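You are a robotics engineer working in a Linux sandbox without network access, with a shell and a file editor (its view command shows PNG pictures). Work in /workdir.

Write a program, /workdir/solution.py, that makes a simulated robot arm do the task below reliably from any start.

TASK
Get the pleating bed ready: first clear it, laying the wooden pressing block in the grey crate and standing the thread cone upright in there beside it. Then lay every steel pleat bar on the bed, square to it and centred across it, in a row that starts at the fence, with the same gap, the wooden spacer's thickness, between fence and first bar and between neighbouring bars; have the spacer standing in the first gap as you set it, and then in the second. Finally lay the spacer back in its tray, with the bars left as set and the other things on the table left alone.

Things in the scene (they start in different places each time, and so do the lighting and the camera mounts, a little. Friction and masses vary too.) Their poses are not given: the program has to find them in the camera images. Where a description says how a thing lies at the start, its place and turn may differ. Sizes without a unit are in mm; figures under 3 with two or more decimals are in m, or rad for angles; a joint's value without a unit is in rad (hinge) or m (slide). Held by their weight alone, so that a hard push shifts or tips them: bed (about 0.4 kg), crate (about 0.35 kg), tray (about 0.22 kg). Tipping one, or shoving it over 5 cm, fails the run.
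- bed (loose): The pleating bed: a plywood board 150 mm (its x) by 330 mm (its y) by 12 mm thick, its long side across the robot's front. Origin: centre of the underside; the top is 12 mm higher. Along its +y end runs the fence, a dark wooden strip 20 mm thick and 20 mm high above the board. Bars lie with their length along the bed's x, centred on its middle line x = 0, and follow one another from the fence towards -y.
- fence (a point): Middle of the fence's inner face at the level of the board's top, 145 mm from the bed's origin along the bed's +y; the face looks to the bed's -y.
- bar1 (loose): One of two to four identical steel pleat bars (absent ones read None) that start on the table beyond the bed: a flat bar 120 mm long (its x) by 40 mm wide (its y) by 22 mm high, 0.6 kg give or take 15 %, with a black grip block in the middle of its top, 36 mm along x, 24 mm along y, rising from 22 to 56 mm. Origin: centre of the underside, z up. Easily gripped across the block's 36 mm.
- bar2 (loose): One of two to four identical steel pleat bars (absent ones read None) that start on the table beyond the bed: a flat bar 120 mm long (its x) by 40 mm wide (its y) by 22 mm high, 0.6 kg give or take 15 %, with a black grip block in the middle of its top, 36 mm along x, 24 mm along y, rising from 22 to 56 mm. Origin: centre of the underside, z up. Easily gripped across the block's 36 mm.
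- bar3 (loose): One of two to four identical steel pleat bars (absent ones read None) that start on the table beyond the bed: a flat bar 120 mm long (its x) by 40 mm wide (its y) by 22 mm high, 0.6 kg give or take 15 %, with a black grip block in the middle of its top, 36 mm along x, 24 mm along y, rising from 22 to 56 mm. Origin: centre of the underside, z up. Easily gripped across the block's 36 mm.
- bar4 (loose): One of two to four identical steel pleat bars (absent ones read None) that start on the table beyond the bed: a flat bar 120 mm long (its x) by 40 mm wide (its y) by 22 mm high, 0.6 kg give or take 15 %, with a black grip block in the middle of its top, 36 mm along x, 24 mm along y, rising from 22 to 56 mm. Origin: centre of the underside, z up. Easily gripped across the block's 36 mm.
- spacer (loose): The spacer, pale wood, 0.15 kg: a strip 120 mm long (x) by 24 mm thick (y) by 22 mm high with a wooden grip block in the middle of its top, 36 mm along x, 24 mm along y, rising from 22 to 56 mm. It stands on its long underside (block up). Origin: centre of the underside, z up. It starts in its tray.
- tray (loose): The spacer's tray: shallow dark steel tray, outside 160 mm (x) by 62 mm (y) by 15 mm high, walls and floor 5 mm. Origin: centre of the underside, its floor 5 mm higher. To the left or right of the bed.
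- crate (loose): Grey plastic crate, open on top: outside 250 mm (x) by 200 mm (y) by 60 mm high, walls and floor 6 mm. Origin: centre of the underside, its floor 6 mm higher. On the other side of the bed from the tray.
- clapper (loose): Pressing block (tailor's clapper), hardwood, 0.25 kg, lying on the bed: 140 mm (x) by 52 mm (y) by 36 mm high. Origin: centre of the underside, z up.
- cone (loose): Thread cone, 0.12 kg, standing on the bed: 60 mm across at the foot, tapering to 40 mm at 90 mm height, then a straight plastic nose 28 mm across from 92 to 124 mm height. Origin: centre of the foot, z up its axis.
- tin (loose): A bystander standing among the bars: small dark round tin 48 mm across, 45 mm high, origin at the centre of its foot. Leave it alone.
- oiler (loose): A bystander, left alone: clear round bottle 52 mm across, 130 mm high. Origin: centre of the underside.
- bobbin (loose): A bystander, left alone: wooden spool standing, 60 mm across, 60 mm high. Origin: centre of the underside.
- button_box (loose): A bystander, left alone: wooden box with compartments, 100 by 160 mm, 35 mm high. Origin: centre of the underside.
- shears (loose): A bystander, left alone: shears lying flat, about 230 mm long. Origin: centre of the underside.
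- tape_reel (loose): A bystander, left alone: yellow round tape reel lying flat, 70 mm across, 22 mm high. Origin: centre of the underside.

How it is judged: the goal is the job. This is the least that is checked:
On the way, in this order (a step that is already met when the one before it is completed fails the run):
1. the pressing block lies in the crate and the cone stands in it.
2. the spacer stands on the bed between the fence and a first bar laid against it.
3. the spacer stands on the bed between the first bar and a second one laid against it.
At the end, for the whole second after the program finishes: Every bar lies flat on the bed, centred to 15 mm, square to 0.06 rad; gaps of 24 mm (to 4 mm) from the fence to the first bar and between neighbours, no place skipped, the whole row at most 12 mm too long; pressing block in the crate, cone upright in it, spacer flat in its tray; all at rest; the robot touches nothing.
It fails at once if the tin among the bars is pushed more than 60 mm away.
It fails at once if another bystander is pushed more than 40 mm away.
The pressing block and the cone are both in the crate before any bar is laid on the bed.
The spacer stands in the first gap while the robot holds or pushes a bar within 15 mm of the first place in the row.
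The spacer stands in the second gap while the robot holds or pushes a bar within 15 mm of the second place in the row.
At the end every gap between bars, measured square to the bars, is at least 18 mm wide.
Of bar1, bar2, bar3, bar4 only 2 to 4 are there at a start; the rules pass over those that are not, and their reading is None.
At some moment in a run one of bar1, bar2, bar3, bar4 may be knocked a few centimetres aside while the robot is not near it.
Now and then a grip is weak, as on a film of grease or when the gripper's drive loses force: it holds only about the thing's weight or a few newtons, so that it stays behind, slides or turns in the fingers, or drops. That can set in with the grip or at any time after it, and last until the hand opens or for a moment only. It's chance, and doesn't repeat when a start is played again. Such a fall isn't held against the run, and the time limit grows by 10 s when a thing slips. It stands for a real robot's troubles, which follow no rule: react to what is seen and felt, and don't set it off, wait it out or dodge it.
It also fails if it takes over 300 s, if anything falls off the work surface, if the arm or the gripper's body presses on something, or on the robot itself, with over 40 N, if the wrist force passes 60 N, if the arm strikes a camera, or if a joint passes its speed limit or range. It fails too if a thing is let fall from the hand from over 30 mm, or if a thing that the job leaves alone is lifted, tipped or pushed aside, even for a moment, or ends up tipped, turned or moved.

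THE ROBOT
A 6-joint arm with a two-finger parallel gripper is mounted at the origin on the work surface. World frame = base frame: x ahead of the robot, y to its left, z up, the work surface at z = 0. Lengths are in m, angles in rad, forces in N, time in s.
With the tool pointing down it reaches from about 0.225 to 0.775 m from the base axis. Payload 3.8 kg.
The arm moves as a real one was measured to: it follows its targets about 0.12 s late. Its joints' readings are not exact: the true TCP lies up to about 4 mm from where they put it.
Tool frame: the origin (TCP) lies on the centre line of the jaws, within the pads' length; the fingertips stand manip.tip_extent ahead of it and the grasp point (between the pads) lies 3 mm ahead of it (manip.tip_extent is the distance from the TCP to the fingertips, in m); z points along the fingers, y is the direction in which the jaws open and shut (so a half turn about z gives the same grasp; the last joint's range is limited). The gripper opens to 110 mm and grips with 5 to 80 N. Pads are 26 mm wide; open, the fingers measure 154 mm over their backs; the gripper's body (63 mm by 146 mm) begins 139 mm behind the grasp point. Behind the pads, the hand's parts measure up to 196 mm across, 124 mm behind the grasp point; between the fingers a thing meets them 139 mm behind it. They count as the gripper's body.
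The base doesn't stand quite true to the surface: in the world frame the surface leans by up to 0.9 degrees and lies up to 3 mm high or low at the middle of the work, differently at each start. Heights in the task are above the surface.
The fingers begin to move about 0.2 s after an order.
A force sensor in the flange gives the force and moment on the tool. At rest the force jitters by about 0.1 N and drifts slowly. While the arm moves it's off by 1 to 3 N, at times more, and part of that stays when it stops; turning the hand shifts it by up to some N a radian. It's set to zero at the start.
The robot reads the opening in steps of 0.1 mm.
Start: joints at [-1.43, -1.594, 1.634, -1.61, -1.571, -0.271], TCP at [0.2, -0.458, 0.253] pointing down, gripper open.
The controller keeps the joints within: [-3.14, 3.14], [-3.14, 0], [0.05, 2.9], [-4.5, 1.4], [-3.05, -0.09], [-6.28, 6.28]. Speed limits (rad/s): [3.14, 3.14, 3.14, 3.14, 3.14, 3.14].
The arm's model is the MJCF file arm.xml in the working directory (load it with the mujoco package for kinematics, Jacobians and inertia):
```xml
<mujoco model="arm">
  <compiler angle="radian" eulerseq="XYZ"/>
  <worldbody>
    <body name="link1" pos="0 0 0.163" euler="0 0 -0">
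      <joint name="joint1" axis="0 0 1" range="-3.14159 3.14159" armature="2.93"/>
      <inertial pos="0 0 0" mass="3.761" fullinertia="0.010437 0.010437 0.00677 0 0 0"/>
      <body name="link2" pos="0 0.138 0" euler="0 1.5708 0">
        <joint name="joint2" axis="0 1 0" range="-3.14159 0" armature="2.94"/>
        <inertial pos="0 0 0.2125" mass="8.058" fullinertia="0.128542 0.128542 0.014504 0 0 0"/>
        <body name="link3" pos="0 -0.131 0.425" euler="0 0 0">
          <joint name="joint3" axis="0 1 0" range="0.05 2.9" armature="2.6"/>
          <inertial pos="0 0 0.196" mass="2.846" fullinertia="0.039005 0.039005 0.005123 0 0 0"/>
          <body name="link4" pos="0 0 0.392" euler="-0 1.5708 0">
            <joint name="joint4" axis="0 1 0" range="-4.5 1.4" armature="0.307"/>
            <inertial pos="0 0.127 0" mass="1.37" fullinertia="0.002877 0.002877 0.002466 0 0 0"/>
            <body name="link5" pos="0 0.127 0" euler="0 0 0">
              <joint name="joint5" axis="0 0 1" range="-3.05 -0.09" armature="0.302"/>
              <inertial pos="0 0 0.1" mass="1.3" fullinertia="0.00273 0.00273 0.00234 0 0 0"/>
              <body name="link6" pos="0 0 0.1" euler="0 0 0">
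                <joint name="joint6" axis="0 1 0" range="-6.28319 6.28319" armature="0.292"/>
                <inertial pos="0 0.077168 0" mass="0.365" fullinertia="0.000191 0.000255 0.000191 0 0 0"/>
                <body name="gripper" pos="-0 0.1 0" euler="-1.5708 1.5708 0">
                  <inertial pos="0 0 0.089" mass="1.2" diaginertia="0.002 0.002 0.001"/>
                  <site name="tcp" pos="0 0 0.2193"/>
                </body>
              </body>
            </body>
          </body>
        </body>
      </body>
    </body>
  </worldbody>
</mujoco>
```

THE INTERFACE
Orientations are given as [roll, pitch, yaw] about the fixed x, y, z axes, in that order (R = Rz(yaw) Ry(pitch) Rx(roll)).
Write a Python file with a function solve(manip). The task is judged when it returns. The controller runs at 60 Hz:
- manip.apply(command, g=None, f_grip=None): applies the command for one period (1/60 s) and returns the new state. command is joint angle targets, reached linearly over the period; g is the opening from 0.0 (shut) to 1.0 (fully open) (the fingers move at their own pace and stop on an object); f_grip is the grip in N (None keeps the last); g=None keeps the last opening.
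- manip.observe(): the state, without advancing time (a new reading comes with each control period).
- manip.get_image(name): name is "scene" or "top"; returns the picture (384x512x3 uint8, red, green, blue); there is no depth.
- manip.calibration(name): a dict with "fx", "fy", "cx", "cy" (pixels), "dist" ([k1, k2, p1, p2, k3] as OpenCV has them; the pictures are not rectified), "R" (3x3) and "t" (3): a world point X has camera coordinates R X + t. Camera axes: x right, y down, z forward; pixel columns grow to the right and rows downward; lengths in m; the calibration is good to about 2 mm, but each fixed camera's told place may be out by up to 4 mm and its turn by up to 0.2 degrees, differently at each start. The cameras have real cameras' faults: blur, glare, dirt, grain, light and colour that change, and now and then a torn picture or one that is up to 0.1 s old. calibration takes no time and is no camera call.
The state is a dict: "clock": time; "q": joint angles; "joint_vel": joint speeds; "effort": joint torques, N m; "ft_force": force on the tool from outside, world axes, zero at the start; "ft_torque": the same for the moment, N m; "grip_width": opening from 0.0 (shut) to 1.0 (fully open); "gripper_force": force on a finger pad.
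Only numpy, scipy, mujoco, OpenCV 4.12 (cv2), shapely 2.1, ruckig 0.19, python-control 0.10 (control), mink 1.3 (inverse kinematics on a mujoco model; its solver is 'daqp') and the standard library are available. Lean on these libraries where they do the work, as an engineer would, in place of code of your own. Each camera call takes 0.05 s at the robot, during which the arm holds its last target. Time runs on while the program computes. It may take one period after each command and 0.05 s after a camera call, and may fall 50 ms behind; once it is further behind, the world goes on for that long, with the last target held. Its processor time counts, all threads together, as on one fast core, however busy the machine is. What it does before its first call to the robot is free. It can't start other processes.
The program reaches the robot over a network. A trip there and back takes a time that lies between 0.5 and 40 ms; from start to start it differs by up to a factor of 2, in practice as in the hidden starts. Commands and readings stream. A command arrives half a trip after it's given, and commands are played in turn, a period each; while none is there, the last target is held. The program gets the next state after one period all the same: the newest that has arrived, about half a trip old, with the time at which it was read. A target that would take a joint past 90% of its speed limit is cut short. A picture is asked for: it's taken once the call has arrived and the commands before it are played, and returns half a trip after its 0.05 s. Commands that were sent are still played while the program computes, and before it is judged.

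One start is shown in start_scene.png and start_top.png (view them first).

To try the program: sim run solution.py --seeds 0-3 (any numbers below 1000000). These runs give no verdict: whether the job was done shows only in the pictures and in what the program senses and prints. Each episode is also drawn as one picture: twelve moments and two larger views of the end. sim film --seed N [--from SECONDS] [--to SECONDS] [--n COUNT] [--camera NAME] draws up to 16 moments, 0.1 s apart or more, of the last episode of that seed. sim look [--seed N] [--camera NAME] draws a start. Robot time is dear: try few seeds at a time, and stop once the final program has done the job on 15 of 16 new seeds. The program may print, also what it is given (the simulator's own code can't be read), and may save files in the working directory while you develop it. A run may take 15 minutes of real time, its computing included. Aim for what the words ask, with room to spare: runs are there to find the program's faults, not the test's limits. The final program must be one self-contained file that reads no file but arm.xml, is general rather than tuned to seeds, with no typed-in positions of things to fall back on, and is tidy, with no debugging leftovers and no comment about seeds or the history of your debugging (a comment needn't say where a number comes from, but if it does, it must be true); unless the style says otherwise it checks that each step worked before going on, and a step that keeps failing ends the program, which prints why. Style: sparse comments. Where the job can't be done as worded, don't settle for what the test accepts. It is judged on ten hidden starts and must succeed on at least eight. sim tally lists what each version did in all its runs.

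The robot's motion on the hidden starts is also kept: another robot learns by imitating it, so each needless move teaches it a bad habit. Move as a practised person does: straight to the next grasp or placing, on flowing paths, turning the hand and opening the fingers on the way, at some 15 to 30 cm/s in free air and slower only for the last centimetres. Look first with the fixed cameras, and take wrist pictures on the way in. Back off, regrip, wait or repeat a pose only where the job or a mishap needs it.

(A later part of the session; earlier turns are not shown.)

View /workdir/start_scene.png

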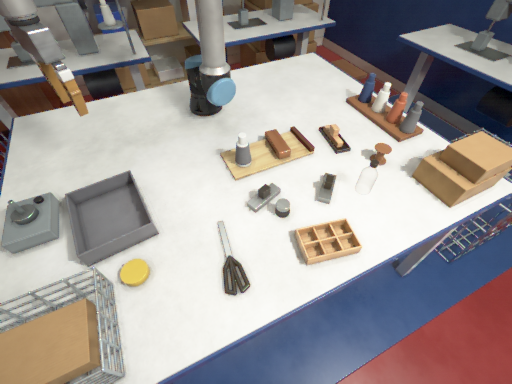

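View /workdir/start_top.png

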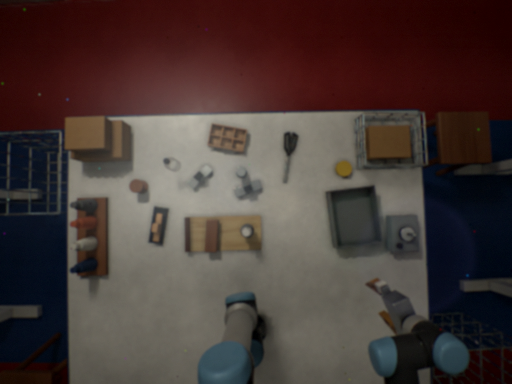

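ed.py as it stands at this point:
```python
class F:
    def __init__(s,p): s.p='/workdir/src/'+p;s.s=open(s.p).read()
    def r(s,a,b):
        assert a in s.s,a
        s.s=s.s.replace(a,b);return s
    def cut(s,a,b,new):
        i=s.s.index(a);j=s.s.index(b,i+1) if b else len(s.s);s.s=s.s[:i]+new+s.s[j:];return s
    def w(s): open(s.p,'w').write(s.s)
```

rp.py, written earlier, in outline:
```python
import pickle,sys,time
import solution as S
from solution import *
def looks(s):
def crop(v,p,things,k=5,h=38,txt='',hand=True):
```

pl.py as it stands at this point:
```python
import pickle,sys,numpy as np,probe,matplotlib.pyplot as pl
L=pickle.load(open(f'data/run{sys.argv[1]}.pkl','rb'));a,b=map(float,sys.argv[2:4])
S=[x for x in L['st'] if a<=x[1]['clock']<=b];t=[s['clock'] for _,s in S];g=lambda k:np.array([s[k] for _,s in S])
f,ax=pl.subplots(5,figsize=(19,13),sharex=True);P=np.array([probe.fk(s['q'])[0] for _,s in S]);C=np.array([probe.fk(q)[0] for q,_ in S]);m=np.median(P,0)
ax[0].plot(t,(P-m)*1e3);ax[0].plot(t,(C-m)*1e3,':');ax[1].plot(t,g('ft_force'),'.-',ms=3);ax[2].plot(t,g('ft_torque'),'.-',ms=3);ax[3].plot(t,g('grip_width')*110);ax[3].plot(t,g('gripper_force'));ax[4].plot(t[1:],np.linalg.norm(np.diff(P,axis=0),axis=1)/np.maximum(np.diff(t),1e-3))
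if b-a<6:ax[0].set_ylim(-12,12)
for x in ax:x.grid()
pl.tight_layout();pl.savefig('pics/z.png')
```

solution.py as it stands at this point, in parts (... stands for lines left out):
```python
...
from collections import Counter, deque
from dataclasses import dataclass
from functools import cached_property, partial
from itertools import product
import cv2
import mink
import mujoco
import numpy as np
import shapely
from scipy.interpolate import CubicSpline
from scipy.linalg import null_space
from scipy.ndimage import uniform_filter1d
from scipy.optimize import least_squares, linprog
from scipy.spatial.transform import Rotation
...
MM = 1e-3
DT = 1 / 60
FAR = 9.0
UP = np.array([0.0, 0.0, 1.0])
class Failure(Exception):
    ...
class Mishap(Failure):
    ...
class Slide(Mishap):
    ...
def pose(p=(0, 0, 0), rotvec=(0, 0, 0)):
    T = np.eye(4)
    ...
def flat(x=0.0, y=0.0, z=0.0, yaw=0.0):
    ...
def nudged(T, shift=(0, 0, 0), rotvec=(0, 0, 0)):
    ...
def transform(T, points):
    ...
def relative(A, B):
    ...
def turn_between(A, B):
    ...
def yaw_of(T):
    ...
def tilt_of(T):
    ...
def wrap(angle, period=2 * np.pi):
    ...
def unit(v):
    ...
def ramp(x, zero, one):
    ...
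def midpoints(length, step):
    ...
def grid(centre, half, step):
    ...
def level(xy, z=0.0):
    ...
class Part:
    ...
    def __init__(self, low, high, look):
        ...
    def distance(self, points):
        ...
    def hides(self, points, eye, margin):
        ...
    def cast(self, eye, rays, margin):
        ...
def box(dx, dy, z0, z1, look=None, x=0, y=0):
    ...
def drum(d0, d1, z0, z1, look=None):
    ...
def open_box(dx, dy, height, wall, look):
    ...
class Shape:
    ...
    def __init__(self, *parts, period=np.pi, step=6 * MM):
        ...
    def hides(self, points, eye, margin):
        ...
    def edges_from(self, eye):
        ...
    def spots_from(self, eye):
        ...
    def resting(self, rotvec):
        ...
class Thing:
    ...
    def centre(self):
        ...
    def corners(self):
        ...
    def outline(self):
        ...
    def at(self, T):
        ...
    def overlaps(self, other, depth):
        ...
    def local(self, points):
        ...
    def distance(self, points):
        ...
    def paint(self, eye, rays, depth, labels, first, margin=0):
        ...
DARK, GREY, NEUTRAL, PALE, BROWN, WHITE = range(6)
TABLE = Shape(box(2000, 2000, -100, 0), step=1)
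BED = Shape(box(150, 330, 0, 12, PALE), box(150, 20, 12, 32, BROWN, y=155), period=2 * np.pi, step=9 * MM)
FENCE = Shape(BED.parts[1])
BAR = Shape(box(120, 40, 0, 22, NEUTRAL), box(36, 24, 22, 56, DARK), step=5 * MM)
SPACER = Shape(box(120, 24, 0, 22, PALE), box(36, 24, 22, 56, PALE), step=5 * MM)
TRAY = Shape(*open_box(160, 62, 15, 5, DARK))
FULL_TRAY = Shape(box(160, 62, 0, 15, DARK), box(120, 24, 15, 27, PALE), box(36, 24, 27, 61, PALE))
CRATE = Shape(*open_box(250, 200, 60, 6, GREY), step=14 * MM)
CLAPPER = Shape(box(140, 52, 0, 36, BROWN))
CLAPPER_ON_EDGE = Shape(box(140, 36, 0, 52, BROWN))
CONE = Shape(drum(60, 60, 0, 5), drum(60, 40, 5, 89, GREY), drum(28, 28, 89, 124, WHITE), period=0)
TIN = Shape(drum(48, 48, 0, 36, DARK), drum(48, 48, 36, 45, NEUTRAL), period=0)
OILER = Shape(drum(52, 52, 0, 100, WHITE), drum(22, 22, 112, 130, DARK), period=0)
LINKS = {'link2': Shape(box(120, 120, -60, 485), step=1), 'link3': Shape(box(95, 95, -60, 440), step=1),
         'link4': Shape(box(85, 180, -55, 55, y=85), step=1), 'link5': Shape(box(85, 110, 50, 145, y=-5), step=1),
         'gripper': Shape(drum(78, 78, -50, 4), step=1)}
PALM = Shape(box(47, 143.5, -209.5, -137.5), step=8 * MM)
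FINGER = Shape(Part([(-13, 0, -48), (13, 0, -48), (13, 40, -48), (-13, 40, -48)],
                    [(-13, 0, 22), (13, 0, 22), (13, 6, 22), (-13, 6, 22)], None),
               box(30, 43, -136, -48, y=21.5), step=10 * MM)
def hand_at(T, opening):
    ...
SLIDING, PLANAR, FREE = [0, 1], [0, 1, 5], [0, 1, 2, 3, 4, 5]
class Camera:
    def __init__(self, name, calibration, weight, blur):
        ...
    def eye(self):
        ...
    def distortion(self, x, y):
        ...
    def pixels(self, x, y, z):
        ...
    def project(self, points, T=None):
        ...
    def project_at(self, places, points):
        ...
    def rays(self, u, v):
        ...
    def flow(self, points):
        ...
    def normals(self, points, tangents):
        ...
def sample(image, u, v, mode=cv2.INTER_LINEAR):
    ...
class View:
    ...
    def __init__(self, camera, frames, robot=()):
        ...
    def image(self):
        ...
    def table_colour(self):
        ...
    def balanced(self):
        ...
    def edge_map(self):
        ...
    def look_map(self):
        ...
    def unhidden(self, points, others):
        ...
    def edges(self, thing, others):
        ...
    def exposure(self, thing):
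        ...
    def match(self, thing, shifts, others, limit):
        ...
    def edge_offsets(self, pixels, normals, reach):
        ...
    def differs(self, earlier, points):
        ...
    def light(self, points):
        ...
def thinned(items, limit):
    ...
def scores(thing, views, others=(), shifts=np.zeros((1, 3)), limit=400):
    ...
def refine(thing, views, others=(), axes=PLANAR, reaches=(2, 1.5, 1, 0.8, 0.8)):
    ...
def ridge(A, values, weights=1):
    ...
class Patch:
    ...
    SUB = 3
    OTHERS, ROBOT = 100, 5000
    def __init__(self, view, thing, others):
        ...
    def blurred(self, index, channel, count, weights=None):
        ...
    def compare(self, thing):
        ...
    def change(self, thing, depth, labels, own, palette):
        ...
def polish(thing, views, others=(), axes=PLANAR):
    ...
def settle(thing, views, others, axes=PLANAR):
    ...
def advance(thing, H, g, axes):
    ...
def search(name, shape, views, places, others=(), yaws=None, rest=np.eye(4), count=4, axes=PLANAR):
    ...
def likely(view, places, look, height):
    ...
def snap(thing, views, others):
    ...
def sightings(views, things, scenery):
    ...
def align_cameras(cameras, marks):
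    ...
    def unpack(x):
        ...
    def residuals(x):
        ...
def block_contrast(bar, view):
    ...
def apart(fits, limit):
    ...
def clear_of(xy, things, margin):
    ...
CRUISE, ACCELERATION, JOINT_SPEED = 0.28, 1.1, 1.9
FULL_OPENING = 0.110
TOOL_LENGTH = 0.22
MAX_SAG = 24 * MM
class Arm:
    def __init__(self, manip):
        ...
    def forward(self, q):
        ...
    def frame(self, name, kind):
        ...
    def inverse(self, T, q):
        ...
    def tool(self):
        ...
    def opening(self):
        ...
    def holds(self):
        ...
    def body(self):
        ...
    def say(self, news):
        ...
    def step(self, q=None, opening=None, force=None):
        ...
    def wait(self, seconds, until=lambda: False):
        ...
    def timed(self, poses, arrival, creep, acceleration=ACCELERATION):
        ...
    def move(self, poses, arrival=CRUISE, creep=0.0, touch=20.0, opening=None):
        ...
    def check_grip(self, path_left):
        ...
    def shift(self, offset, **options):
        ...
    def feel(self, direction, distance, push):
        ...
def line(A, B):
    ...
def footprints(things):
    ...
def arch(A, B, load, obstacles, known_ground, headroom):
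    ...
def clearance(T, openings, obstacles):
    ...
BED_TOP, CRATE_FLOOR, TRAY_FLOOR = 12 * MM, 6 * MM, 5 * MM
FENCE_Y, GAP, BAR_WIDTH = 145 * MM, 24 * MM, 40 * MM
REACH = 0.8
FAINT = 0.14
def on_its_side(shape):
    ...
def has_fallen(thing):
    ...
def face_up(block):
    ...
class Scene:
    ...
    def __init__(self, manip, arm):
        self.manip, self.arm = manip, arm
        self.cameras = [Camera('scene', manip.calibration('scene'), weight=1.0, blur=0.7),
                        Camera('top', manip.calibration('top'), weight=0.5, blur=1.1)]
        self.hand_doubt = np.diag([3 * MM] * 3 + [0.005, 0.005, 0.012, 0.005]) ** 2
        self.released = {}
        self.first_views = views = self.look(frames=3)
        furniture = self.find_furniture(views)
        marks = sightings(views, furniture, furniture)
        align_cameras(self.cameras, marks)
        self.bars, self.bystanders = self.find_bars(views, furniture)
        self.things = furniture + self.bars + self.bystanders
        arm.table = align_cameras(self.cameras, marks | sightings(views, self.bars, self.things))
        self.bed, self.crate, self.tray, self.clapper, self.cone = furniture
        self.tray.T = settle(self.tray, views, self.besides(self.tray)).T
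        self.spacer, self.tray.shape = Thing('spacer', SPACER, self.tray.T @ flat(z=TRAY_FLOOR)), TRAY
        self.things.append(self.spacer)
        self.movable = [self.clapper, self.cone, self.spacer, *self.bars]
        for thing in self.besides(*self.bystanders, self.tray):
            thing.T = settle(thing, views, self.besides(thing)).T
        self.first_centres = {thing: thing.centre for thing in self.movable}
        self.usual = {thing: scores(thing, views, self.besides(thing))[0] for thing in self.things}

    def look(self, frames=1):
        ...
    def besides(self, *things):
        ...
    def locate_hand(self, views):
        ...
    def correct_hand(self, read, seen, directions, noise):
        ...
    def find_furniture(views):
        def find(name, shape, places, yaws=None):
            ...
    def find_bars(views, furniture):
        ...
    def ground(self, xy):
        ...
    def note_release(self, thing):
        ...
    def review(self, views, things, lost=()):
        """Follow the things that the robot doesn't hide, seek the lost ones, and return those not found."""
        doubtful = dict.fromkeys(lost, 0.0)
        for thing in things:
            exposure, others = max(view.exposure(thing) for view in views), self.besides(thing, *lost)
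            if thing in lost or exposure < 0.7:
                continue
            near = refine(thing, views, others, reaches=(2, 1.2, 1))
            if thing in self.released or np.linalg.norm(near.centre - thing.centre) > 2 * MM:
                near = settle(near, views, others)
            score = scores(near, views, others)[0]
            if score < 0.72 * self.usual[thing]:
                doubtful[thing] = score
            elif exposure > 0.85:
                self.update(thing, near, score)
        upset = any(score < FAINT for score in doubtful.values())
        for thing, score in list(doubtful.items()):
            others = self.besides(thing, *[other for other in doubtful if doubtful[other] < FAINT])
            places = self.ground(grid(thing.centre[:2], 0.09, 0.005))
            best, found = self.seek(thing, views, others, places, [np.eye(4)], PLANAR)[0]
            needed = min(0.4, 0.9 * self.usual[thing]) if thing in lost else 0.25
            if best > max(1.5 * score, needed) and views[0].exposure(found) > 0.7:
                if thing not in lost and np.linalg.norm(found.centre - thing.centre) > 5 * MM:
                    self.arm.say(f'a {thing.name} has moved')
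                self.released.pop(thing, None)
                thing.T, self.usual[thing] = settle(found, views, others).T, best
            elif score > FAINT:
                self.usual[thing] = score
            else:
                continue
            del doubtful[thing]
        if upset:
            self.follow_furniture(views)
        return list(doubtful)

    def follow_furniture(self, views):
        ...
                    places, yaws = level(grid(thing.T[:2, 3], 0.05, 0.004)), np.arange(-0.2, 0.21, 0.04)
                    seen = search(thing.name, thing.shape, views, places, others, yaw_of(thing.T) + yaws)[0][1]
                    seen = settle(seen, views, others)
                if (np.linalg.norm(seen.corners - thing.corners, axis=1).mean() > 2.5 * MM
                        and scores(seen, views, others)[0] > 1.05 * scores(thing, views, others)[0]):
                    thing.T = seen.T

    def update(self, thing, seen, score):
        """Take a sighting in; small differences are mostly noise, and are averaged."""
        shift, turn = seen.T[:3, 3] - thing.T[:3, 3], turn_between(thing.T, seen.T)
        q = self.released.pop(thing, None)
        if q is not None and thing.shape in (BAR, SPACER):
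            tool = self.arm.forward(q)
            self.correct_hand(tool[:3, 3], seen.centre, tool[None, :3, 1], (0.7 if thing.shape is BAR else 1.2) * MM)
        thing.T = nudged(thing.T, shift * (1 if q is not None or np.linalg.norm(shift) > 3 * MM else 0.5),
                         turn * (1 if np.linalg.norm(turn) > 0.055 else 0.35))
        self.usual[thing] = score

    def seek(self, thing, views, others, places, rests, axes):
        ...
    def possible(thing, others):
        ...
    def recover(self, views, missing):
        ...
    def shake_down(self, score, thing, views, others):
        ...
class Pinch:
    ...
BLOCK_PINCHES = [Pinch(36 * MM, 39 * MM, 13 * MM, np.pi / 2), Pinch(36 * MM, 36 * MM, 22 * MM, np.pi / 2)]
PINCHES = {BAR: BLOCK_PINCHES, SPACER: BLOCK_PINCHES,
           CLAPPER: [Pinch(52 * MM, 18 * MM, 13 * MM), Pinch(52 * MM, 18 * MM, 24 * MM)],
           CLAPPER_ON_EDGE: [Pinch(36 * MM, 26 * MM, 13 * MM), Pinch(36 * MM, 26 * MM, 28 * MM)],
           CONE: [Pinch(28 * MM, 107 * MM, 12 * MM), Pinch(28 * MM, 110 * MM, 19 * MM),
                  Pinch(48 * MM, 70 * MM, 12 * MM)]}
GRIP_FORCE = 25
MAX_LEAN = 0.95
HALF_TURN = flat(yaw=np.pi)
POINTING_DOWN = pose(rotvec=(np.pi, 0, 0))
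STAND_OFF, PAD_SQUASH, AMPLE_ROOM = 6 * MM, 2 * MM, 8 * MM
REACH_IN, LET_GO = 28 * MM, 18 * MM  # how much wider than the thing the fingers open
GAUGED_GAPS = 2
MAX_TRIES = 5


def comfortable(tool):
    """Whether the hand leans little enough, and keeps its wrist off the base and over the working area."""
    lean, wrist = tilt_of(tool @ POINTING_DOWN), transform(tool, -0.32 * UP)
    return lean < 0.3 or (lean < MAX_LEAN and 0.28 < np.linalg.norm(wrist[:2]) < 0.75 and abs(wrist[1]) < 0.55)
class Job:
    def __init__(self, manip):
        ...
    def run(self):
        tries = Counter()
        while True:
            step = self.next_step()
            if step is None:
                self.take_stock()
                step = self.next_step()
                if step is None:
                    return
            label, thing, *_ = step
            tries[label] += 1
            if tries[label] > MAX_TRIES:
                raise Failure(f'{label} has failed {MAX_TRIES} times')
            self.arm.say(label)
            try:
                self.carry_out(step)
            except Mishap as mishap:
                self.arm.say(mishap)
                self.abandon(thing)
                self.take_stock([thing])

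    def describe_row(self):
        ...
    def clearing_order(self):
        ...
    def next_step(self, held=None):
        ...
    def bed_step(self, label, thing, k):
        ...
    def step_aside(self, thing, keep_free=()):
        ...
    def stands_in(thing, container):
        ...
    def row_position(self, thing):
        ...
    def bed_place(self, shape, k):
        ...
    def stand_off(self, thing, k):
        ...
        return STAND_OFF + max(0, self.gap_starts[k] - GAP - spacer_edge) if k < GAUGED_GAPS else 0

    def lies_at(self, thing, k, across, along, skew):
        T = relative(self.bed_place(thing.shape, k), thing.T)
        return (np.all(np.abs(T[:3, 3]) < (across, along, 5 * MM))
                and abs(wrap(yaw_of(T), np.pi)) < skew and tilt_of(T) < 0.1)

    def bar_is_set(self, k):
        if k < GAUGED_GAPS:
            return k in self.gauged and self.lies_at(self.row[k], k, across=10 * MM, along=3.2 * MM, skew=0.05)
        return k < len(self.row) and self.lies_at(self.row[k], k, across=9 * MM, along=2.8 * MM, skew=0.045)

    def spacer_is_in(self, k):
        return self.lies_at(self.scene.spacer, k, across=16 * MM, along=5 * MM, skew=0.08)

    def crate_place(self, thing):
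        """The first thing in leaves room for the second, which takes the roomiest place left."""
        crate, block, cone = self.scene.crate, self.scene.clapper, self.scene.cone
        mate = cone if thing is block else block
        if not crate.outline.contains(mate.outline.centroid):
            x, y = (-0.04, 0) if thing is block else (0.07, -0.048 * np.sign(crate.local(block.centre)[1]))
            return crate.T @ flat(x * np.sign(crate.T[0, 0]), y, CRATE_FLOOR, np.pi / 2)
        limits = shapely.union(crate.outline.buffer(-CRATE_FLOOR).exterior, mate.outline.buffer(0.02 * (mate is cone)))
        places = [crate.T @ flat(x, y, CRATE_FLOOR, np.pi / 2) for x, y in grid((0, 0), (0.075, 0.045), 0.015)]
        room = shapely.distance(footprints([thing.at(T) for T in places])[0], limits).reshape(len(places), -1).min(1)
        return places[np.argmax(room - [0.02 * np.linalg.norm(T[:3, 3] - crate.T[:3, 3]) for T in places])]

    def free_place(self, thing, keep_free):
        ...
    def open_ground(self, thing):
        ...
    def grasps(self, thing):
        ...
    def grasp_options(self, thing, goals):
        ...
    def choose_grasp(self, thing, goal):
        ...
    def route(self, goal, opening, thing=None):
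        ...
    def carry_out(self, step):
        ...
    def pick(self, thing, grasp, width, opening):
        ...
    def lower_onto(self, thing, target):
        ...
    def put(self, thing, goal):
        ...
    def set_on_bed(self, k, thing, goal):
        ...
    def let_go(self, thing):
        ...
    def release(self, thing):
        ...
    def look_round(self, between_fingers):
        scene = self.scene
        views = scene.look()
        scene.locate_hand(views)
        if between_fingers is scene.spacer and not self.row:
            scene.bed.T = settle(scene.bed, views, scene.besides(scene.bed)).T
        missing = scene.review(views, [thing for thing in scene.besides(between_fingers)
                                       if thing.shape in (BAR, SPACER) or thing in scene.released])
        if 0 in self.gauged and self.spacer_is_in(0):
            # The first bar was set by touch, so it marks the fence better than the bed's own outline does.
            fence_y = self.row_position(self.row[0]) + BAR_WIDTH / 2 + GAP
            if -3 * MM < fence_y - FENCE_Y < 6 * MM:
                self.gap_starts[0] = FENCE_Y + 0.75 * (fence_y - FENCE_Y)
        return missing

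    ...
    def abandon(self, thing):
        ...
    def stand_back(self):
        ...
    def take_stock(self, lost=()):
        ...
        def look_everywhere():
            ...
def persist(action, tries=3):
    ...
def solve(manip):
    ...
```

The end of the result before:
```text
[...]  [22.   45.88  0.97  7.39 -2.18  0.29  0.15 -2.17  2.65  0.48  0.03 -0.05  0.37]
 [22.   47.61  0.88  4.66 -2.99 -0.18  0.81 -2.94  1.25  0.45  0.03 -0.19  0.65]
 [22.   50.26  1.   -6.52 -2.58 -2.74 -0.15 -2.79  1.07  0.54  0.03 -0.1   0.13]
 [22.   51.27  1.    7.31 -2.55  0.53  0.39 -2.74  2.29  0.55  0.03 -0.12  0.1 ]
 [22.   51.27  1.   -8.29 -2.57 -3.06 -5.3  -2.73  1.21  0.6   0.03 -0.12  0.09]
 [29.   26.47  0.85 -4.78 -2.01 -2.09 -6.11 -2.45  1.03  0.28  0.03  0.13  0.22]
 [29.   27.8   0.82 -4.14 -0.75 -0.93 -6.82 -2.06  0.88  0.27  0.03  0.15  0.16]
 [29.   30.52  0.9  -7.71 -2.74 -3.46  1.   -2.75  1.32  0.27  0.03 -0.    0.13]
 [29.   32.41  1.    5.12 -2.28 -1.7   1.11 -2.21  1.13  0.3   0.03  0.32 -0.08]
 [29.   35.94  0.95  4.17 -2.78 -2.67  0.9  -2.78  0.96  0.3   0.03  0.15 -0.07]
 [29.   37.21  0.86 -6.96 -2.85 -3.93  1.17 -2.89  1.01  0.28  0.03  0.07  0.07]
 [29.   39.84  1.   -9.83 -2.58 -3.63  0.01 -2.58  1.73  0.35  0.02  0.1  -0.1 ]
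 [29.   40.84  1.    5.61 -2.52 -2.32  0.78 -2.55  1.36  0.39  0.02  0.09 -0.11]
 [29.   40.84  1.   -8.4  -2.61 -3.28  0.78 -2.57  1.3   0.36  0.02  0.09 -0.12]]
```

```bash
cd /workdir && python - <<'E'
from ed import F
(F('d_job.py')
.r('''        self.released = {}
''','''        self.released, self.shaken = {}, set()
''')
.r('''        upset = any(score < FAINT for score in doubtful.values())
''','''        upset = [thing for thing, score in doubtful.items() if score < FAINT]
''')
.r('''                    self.arm.say(f'a {thing.name} has moved')
''','''                    self.arm.say(f'a {thing.name} has moved')
                    upset.append(thing)
''')
.cut('''        if upset:
''','    def update(self','''        self.shaken |= {support for support in (self.bed, self.crate, self.tray) for thing in upset
                        if thing in doubtful or thing.overlaps(support, -0.04)}
        self.follow_furniture(views)
        return list(doubtful)

    def follow_furniture(self, views):
        """Refit whatever a knock or a fall may have shifted, as soon as it is in view."""
        for thing in [thing for thing in self.shaken if max(view.exposure(thing) for view in views) > 0.75]:
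            self.shaken.remove(thing)
            others = self.besides(thing)
            seen = settle(snap(thing, views, others), views, others)
            if scores(seen, views, others)[0] < 0.6 * self.usual[thing]:
                places, yaws = level(grid(thing.T[:2, 3], 0.05, 0.004)), np.arange(-0.2, 0.21, 0.04)
                seen = search(thing.name, thing.shape, views, places, others, yaw_of(thing.T) + yaws)[0][1]
                seen = settle(seen, views, others)
            gain = scores(seen, views, others)[0] / (scores(thing, views, others)[0] + 1e-3)
            moved = np.linalg.norm(seen.corners - thing.corners, axis=1).mean()
            if moved > 2 * MM and gain > (0.85 if thing is self.bed else 1.05):
                thing.T = seen.T

''')
.cut('    def bar_is_set','    def crate_place','''    def bar_is_set(self, k):
        laid = k in self.gauged or GAUGED_GAPS <= k < len(self.row)
        return laid and self.lies_at(self.row[k], k, across=9 * MM, along=2.8 * MM, skew=0.045)

    def spacer_is_in(self, k):
        return self.lies_at(self.scene.spacer, k, across=16 * MM, along=4.5 * MM, skew=0.08)

''')
.cut('''        missing = scene.review(views, [thing for thing in scene.besides(between''','    # Mishaps','''        just_pushed_home = scene.spacer in scene.released and self.spacer_is_in(0)
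        missing = scene.review(views, [thing for thing in scene.besides(between_fingers)
                                       if thing.shape in (BAR, SPACER) or thing in scene.released])
        if just_pushed_home:
            self.fence_from_spacer(views)
        if 0 in self.gauged and self.spacer_is_in(0):
            self.fence_from_bar()
        return missing

    def fence_from_spacer(self, views):
        """The spacer was felt against the fence: if it shows elsewhere, the bed isn't where it was thought to be."""
        def surprise():
            return self.row_position(scene.spacer) + GAP / 2 - self.gap_starts[0]

        scene = self.scene
        if abs(surprise()) > 3 * MM:
            scene.shaken.add(scene.bed)
            scene.follow_furniture(views)
        if 3 * MM < surprise() < 12 * MM:
            scene.bed.T = scene.bed.T @ flat(y=surprise() - MM)

    def fence_from_bar(self):
        """The first bar was set by touch, so it marks the fence better than the bed's own outline does."""
        surprise = self.row_position(self.row[0]) + BAR_WIDTH / 2 + GAP - FENCE_Y
        if -3 * MM < surprise < 9 * MM:
            self.gap_starts[0] = FENCE_Y + 0.75 * surprise

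''')
.r('MAX_TRIES = 5','MAX_TRIES = 6')
.r("f'{label} has failed {MAX_TRIES} times'","f'{label} was tried {MAX_TRIES} times without lasting success'")
.w())
E
cat src/[a-d]_*.py > solution.py
cat > t21.py <<'E'
from rp import *
from multiprocessing import Pool
def f(s):
    Ls=[l for l in looks(s) if l[0]>(46 if s==202 else 36 if s in(108,109) else 22)];ref=Ls[-1][3][0].T;rng=np.random.default_rng(s);R=[]
    for t,a,V,T in Ls:
        sc=Scene.__new__(Scene);sc.things=T;sc.bed,sc.crate,sc.tray=T[:3];T[0].T=ref;sc.usual={x:scores(x,V,sc.besides(x))[0] for x in T[:3]}
        T[0].T=ref@flat(0,rng.choice([-1,1])*rng.uniform(.004,.01));sc.shaken={T[0],T[2]};c=T[2].centre;sc.follow_furniture(V)
        R.append((T[0] in sc.shaken,relative(ref,T[0].T)[1,3]*1e3,np.linalg.norm(T[2].centre-c)*1e3))
    return R
R=np.vstack(Pool(4).map(f,[202,20,100,101,102,103,108,109]))
print(len(R),'pending',R[:,0].sum(),'bed err',np.percentile(abs(R[R[:,0]==0,1]),[50,90,97,100]),'tray drift',np.percentile(R[:,2],[50,90,100]))
E
export OMP_NUM_THREADS=1 OPENBLAS_NUM_THREADS=1; python t21.py; python t19.py | grep -vc "tray"
```

```text
114 pending 7.0 bed err [0.34 0.74 1.16 9.46] tray drift [0.   5.21 5.95]
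0
```

```bash
cd /workdir && export OMP_NUM_THREADS=1 OPENBLAS_NUM_THREADS=1; python - <<'E'
s=open('t21.py').read()
s=s.replace("    return R\n","        (R[-1][2]>0 or (abs(R[-1][1])>2 and not R[-1][0])) and print(s,round(t),np.array(R[-1]),(T[2].centre-c)*1e3,'%.2f %.2f'%(sc.usual[T[2]],scores(T[2],V,sc.besides(T[2]))[0]),(settle(T[2].at(nudged(T[2].T,c-T[2].centre)),V,sc.besides(T[2])).centre-c)*1e3)\n    return R\n")
open('t21.py','w').write(s)
E
python t21.py
```

```text
101 22 [ 0.   -0.05  5.21] [2.07 4.78 0.  ] 0.51 0.56 [2.07 4.28 0.  ]
101 24 [ 0.   -0.09  3.61] [3.38 1.27 0.  ] 0.54 0.63 [3.2  1.18 0.  ]
101 27 [0.   0.03 5.21] [2.02 4.8  0.  ] 0.51 0.56 [2.07 4.25 0.  ]
101 28 [0.   0.09 5.16] [2.04 4.74 0.  ] 0.51 0.56 [2.04 4.22 0.  ]
101 31 [0.   0.06 5.21] [2.12 4.77 0.  ] 0.51 0.57 [2.07 4.47 0.  ]
101 33 [1.   9.84 5.21] [2.05 4.79 0.  ] 0.53 0.59 [2.03 4.47 0.  ]
101 37 [0.   0.12 5.21] [2.16 4.74 0.  ] 0.52 0.57 [2.14 4.47 0.  ]
101 39 [0.   0.17 5.39] [3.25 4.3  0.  ] 0.51 0.59 [ 2.17 -2.43  0.  ]
101 40 [0.   0.21 5.57] [3.63 4.22 0.  ] 0.52 0.60 [ 2.52 -2.37  0.  ]
101 42 [ 0.   -0.23  5.17] [2.06 4.74 0.  ] 0.51 0.56 [2.07 4.42 0.  ]
101 45 [0.   0.15 5.24] [2.15 4.78 0.  ] 0.51 0.56 [2.13 4.46 0.  ]
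101 47 [0.   0.22 5.59] [3.71 4.19 0.  ] 0.51 0.60 [ 2.45 -1.42  0.  ]
101 49 [ 0.   -0.03  5.15] [2.08 4.72 0.  ] 0.52 0.57 [2.08 4.39 0.  ]
101 51 [0.   0.01 5.2 ] [2.13 4.75 0.  ] 0.52 0.57 [2.09 4.45 0.  ]
101 54 [0.   0.25 5.95] [1.97 5.62 0.  ] 0.38 0.48 [2.15 4.8  0.  ]
101 55 [0.   0.28 5.81] [1.97 5.47 0.  ] 0.38 0.47 [2.  4.6 0. ]
101 55 [0.   0.28 5.89] [1.99 5.54 0.  ] 0.37 0.47 [1.98 4.88 0.  ]
103 47 [ 0.   -0.56  3.92] [-3.6  -1.55  0.  ] 0.51 0.54 [-3.51 -1.56  0.  ]
100 30 [ 0.   -7.58  0.  ] [0. 0. 0.] 0.62 0.62 [-1.35 -0.58  0.  ]
100 33 [ 0.   -9.46  0.  ] [0. 0. 0.] 0.61 0.61 [-1.14 -0.6   0.  ]
102 24 [ 0.   -0.39  2.86] [-1.42 -2.48  0.  ] 0.56 0.60 [-1.39 -2.48  0.  ]
114 pending 7.0 bed err [0.34 0.74 1.16 9.46] tray drift [0.   5.21 5.95]
```

```bash
cd /workdir && md5sum solution.py && awk 'length>120' solution.py; sim run solution.py --seeds 202,300-302 | tee -a finallog
```

```text
3c4298c234589dd19e8002360fafde6c  solution.py
seed 202: ran (76.51 s, 4.07 s of it while the program computed)
  peaks (forces smoothed over 0.04 s; joint_speed as a share of its limit): {'wrist_N': 13.1, 'joint_speed': 0.6}
  printed:
      3.0 s: putting the pressing block in the crate
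      8.7 s: putting the cone in the crate
     14.6 s: standing the spacer in gap 1
     22.1 s: setting bar 1
     27.8 s: standing the spacer in gap 2
     32.4 s: setting bar 2
     38.6 s: laying the spacer in its tray
     42.5 s: a bar has moved
     42.7 s: moving a bar out of the way
     46.9 s: standing the spacer in gap 1
     53.4 s: setting bar 1
     58.4 s: moving a bar out of the way
     61.3 s: standing the spacer in gap 2
     66.1 s: setting bar 2
     70.2 s: laying the spacer in its tray
    The pleating bed is ready. As the cameras see it: gaps [23.2 24. ] mm, centred to 2 mm, square to 0.006 rad.
seed 300: ran (49.78 s, 2.77 s of it while the program computed)
  peaks (forces smoothed over 0.04 s; joint_speed as a share of its limit): {'wrist_N': 11.05, 'joint_speed': 0.47}
  printed:
      2.7 s: putting the pressing block in the crate
      9.8 s: putting the cone in the crate
     15.3 s: standing the spacer in gap 1
     23.0 s: setting bar 1
     28.7 s: standing the spacer in gap 2
     32.8 s: setting bar 2
     38.6 s: setting bar 3
     43.1 s: laying the spacer in its tray
    The pleating bed is ready. As the cameras see it: gaps [23.2 24.  25.5] mm, centred to 1 mm, square to 0.006 rad.
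seed 301: ran (53.98 s, 3.25 s of it while the program computed)
  peaks (forces smoothed over 0.04 s; joint_speed as a share of its limit): {'wrist_N': 10.1, 'joint_speed': 0.45}
  printed:
      2.8 s: putting the pressing block in the crate
     10.0 s: putting the cone in the crate
     15.6 s: standing the spacer in gap 1
     24.2 s: setting bar 1
     29.3 s: standing the spacer in gap 2
     33.4 s: setting bar 2
     38.8 s: setting bar 3
     41.6 s: it slipped out of the fingers
     43.1 s: setting bar 3
     47.2 s: laying the spacer in its tray
    The pleating bed is ready. As the cameras see it: gaps [24.4 23.7 23.8] mm, centred to 1 mm, square to 0.011 rad.
seed 302: ran (60.73 s, 4.73 s of it while the program computed)
  peaks (forces smoothed over 0.04 s; joint_speed as a share of its limit): {'wrist_N': 13.82, 'joint_speed': 0.49}
  printed:
      3.0 s: putting the pressing block in the crate
      9.3 s: putting the cone in the crate
     14.3 s: standing the spacer in gap 1
     22.7 s: setting bar 1
     28.2 s: standing the spacer in gap 2
     32.2 s: setting bar 2
     37.9 s: setting bar 3
     42.4 s: setting bar 4
     47.1 s: laying the spacer in its tray
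     49.4 s: it slipped out of the fingers
     53.5 s: laying the spacer in its tray
    The pleating bed is ready. As the cameras see it: gaps [24.  22.9 24.2 24.8] mm, centred to 1 mm, square to 0.013 rad.
seed 202 drawn, picture: /workdir/pics/film_91_202.png
seed 300 drawn, picture: /workdir/pics/film_91_300.png
seed 301 drawn, picture: /workdir/pics/film_91_301.png
seed 302 drawn, picture: /workdir/pics/film_91_302.png
4 run
```

```bash
cd /workdir && cat > ends.py <<'E'
import cv2,glob,os,sys,numpy as np
R=[]
for s in sys.argv[1:]:
    im=cv2.imread(max(glob.glob(f'pics/film_*_{s}.png'),key=os.path.getmtime))[675:]
    a=cv2.resize(im[135:345,95:505],(820,420),interpolation=cv2.INTER_CUBIC);b=cv2.resize(im[120:385,670:1170],(792,420),interpolation=cv2.INTER_CUBIC)
    r=np.hstack([a,b]);cv2.putText(r,s,(5,28),0,1,(0,255,255),2);R.append(r)
cv2.imwrite('pics/z.png',np.vstack(R))
E
python ends.py 202 300 301 302
```

View /workdir/pics/z.png

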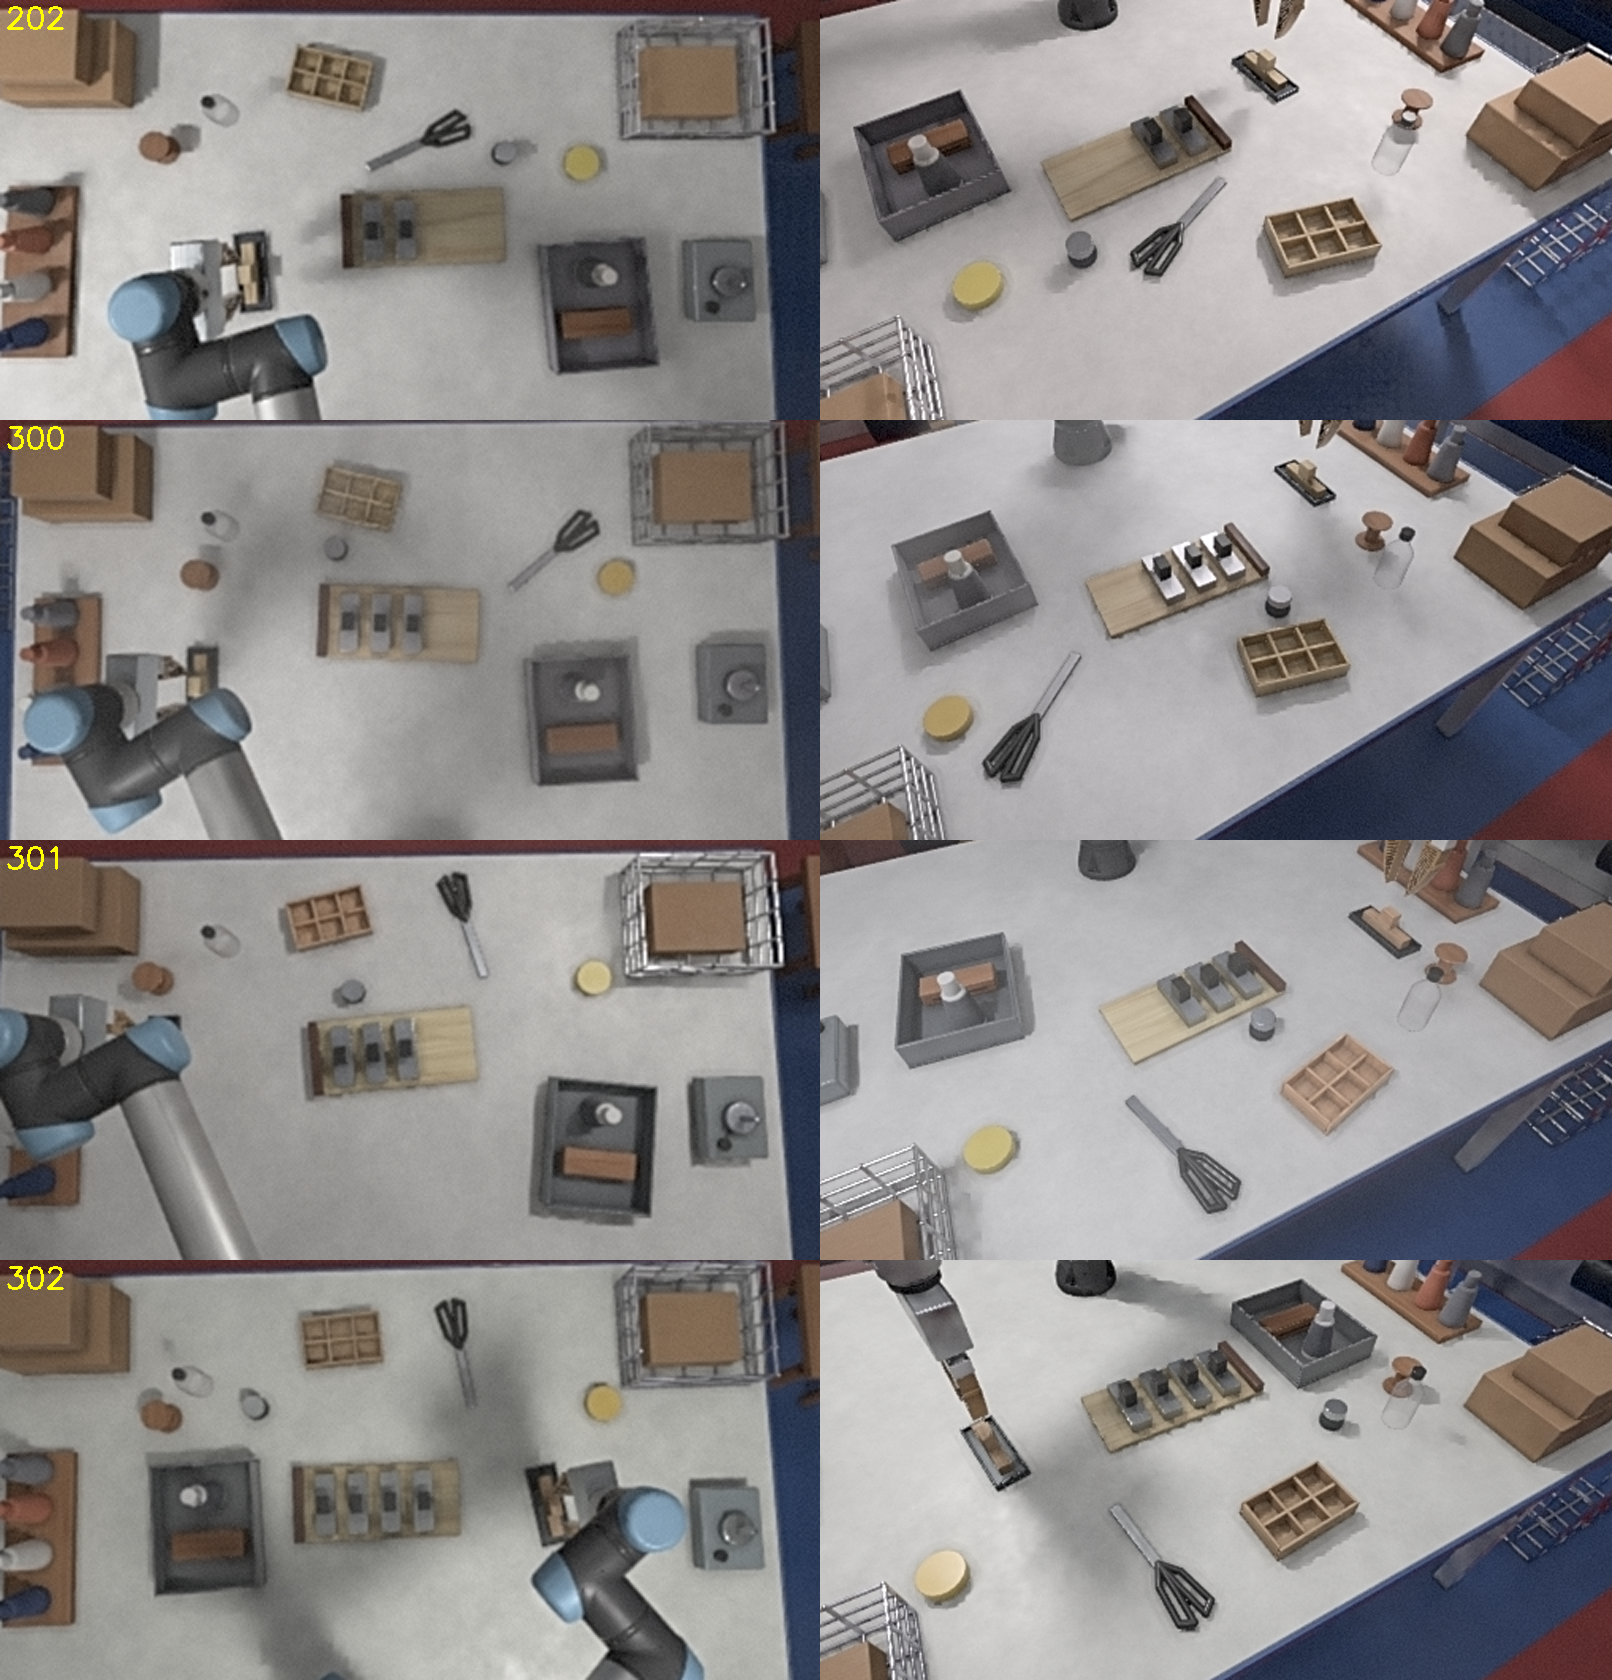

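```bash
cd /workdir && sim run solution.py --seeds 303-306 | tee -a finallog | grep -v drawn; python ends.py 303 304 305 306
```

View /workdir/pics/z.png

```text
seed 303: ran (42.68 s, 3.01 s of it while the program computed)
  peaks (forces smoothed over 0.04 s; joint_speed as a share of its limit): {'wrist_N': 11.79, 'joint_speed': 0.25}
  printed:
      2.8 s: putting the pressing block in the crate
      9.3 s: putting the cone in the crate
     14.2 s: standing the spacer in gap 1
     21.5 s: setting bar 1
     26.6 s: standing the spacer in gap 2
     30.8 s: setting bar 2
     36.6 s: laying the spacer in its tray
    The pleating bed is ready. As the cameras see it: gaps [25.  23.3] mm, centred to 1 mm, square to 0.009 rad.
seed 304: ran (55.65 s, 3.57 s of it while the program computed)
  peaks (forces smoothed over 0.04 s; joint_speed as a share of its limit): {'wrist_N': 12.53, 'joint_speed': 0.48}
  printed:
      2.9 s: putting the pressing block in the crate
      9.2 s: putting the cone in the crate
     12.0 s: it slid in the fingers
     12.6 s: it slipped out of the fingers
     13.7 s: putting the cone in the crate
     17.5 s: standing the spacer in gap 1
     26.0 s: setting bar 1
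     31.6 s: standing the spacer in gap 2
     35.8 s: setting bar 2
     39.4 s: it slid in the fingers
     43.5 s: setting bar 3
     48.6 s: laying the spacer in its tray
    The pleating bed is ready. As the cameras see it: gaps [24.3 23.6 24.4] mm, centred to 2 mm, square to 0.008 rad.
seed 305: ran (53.43 s, 3.34 s of it while the program computed)
  peaks (forces smoothed over 0.04 s; joint_speed as a share of its limit): {'wrist_N': 11.65, 'joint_speed': 0.38}
  printed:
      2.9 s: putting the pressing block in the crate
      8.2 s: putting the cone in the crate
     13.6 s: standing the spacer in gap 1
     20.8 s: a bar has moved
     20.8 s: setting bar 1
     26.2 s: standing the spacer in gap 2
     30.1 s: setting bar 2
     36.3 s: setting bar 3
     41.3 s: setting bar 4
     46.6 s: laying the spacer in its tray
    The pleating bed is ready. As the cameras see it: gaps [23.9 23.6 23.3 22.8] mm, centred to 1 mm, square to 0.006 rad.
seed 306: ran (45.09 s, 2.81 s of it while the program computed)
  peaks (forces smoothed over 0.04 s; joint_speed as a share of its limit): {'wrist_N': 11.48, 'joint_speed': 0.6}
  printed:
      3.0 s: putting the cone in the crate
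      9.6 s: putting the pressing block in the crate
     16.3 s: standing the spacer in gap 1
     24.2 s: setting bar 1
     29.7 s: standing the spacer in gap 2
     33.6 s: setting bar 2
     39.3 s: laying the spacer in its tray
    The pleating bed is ready. As the cameras see it: gaps [21.9 25.4] mm, centred to 2 mm, square to 0.010 rad.
4 run
```

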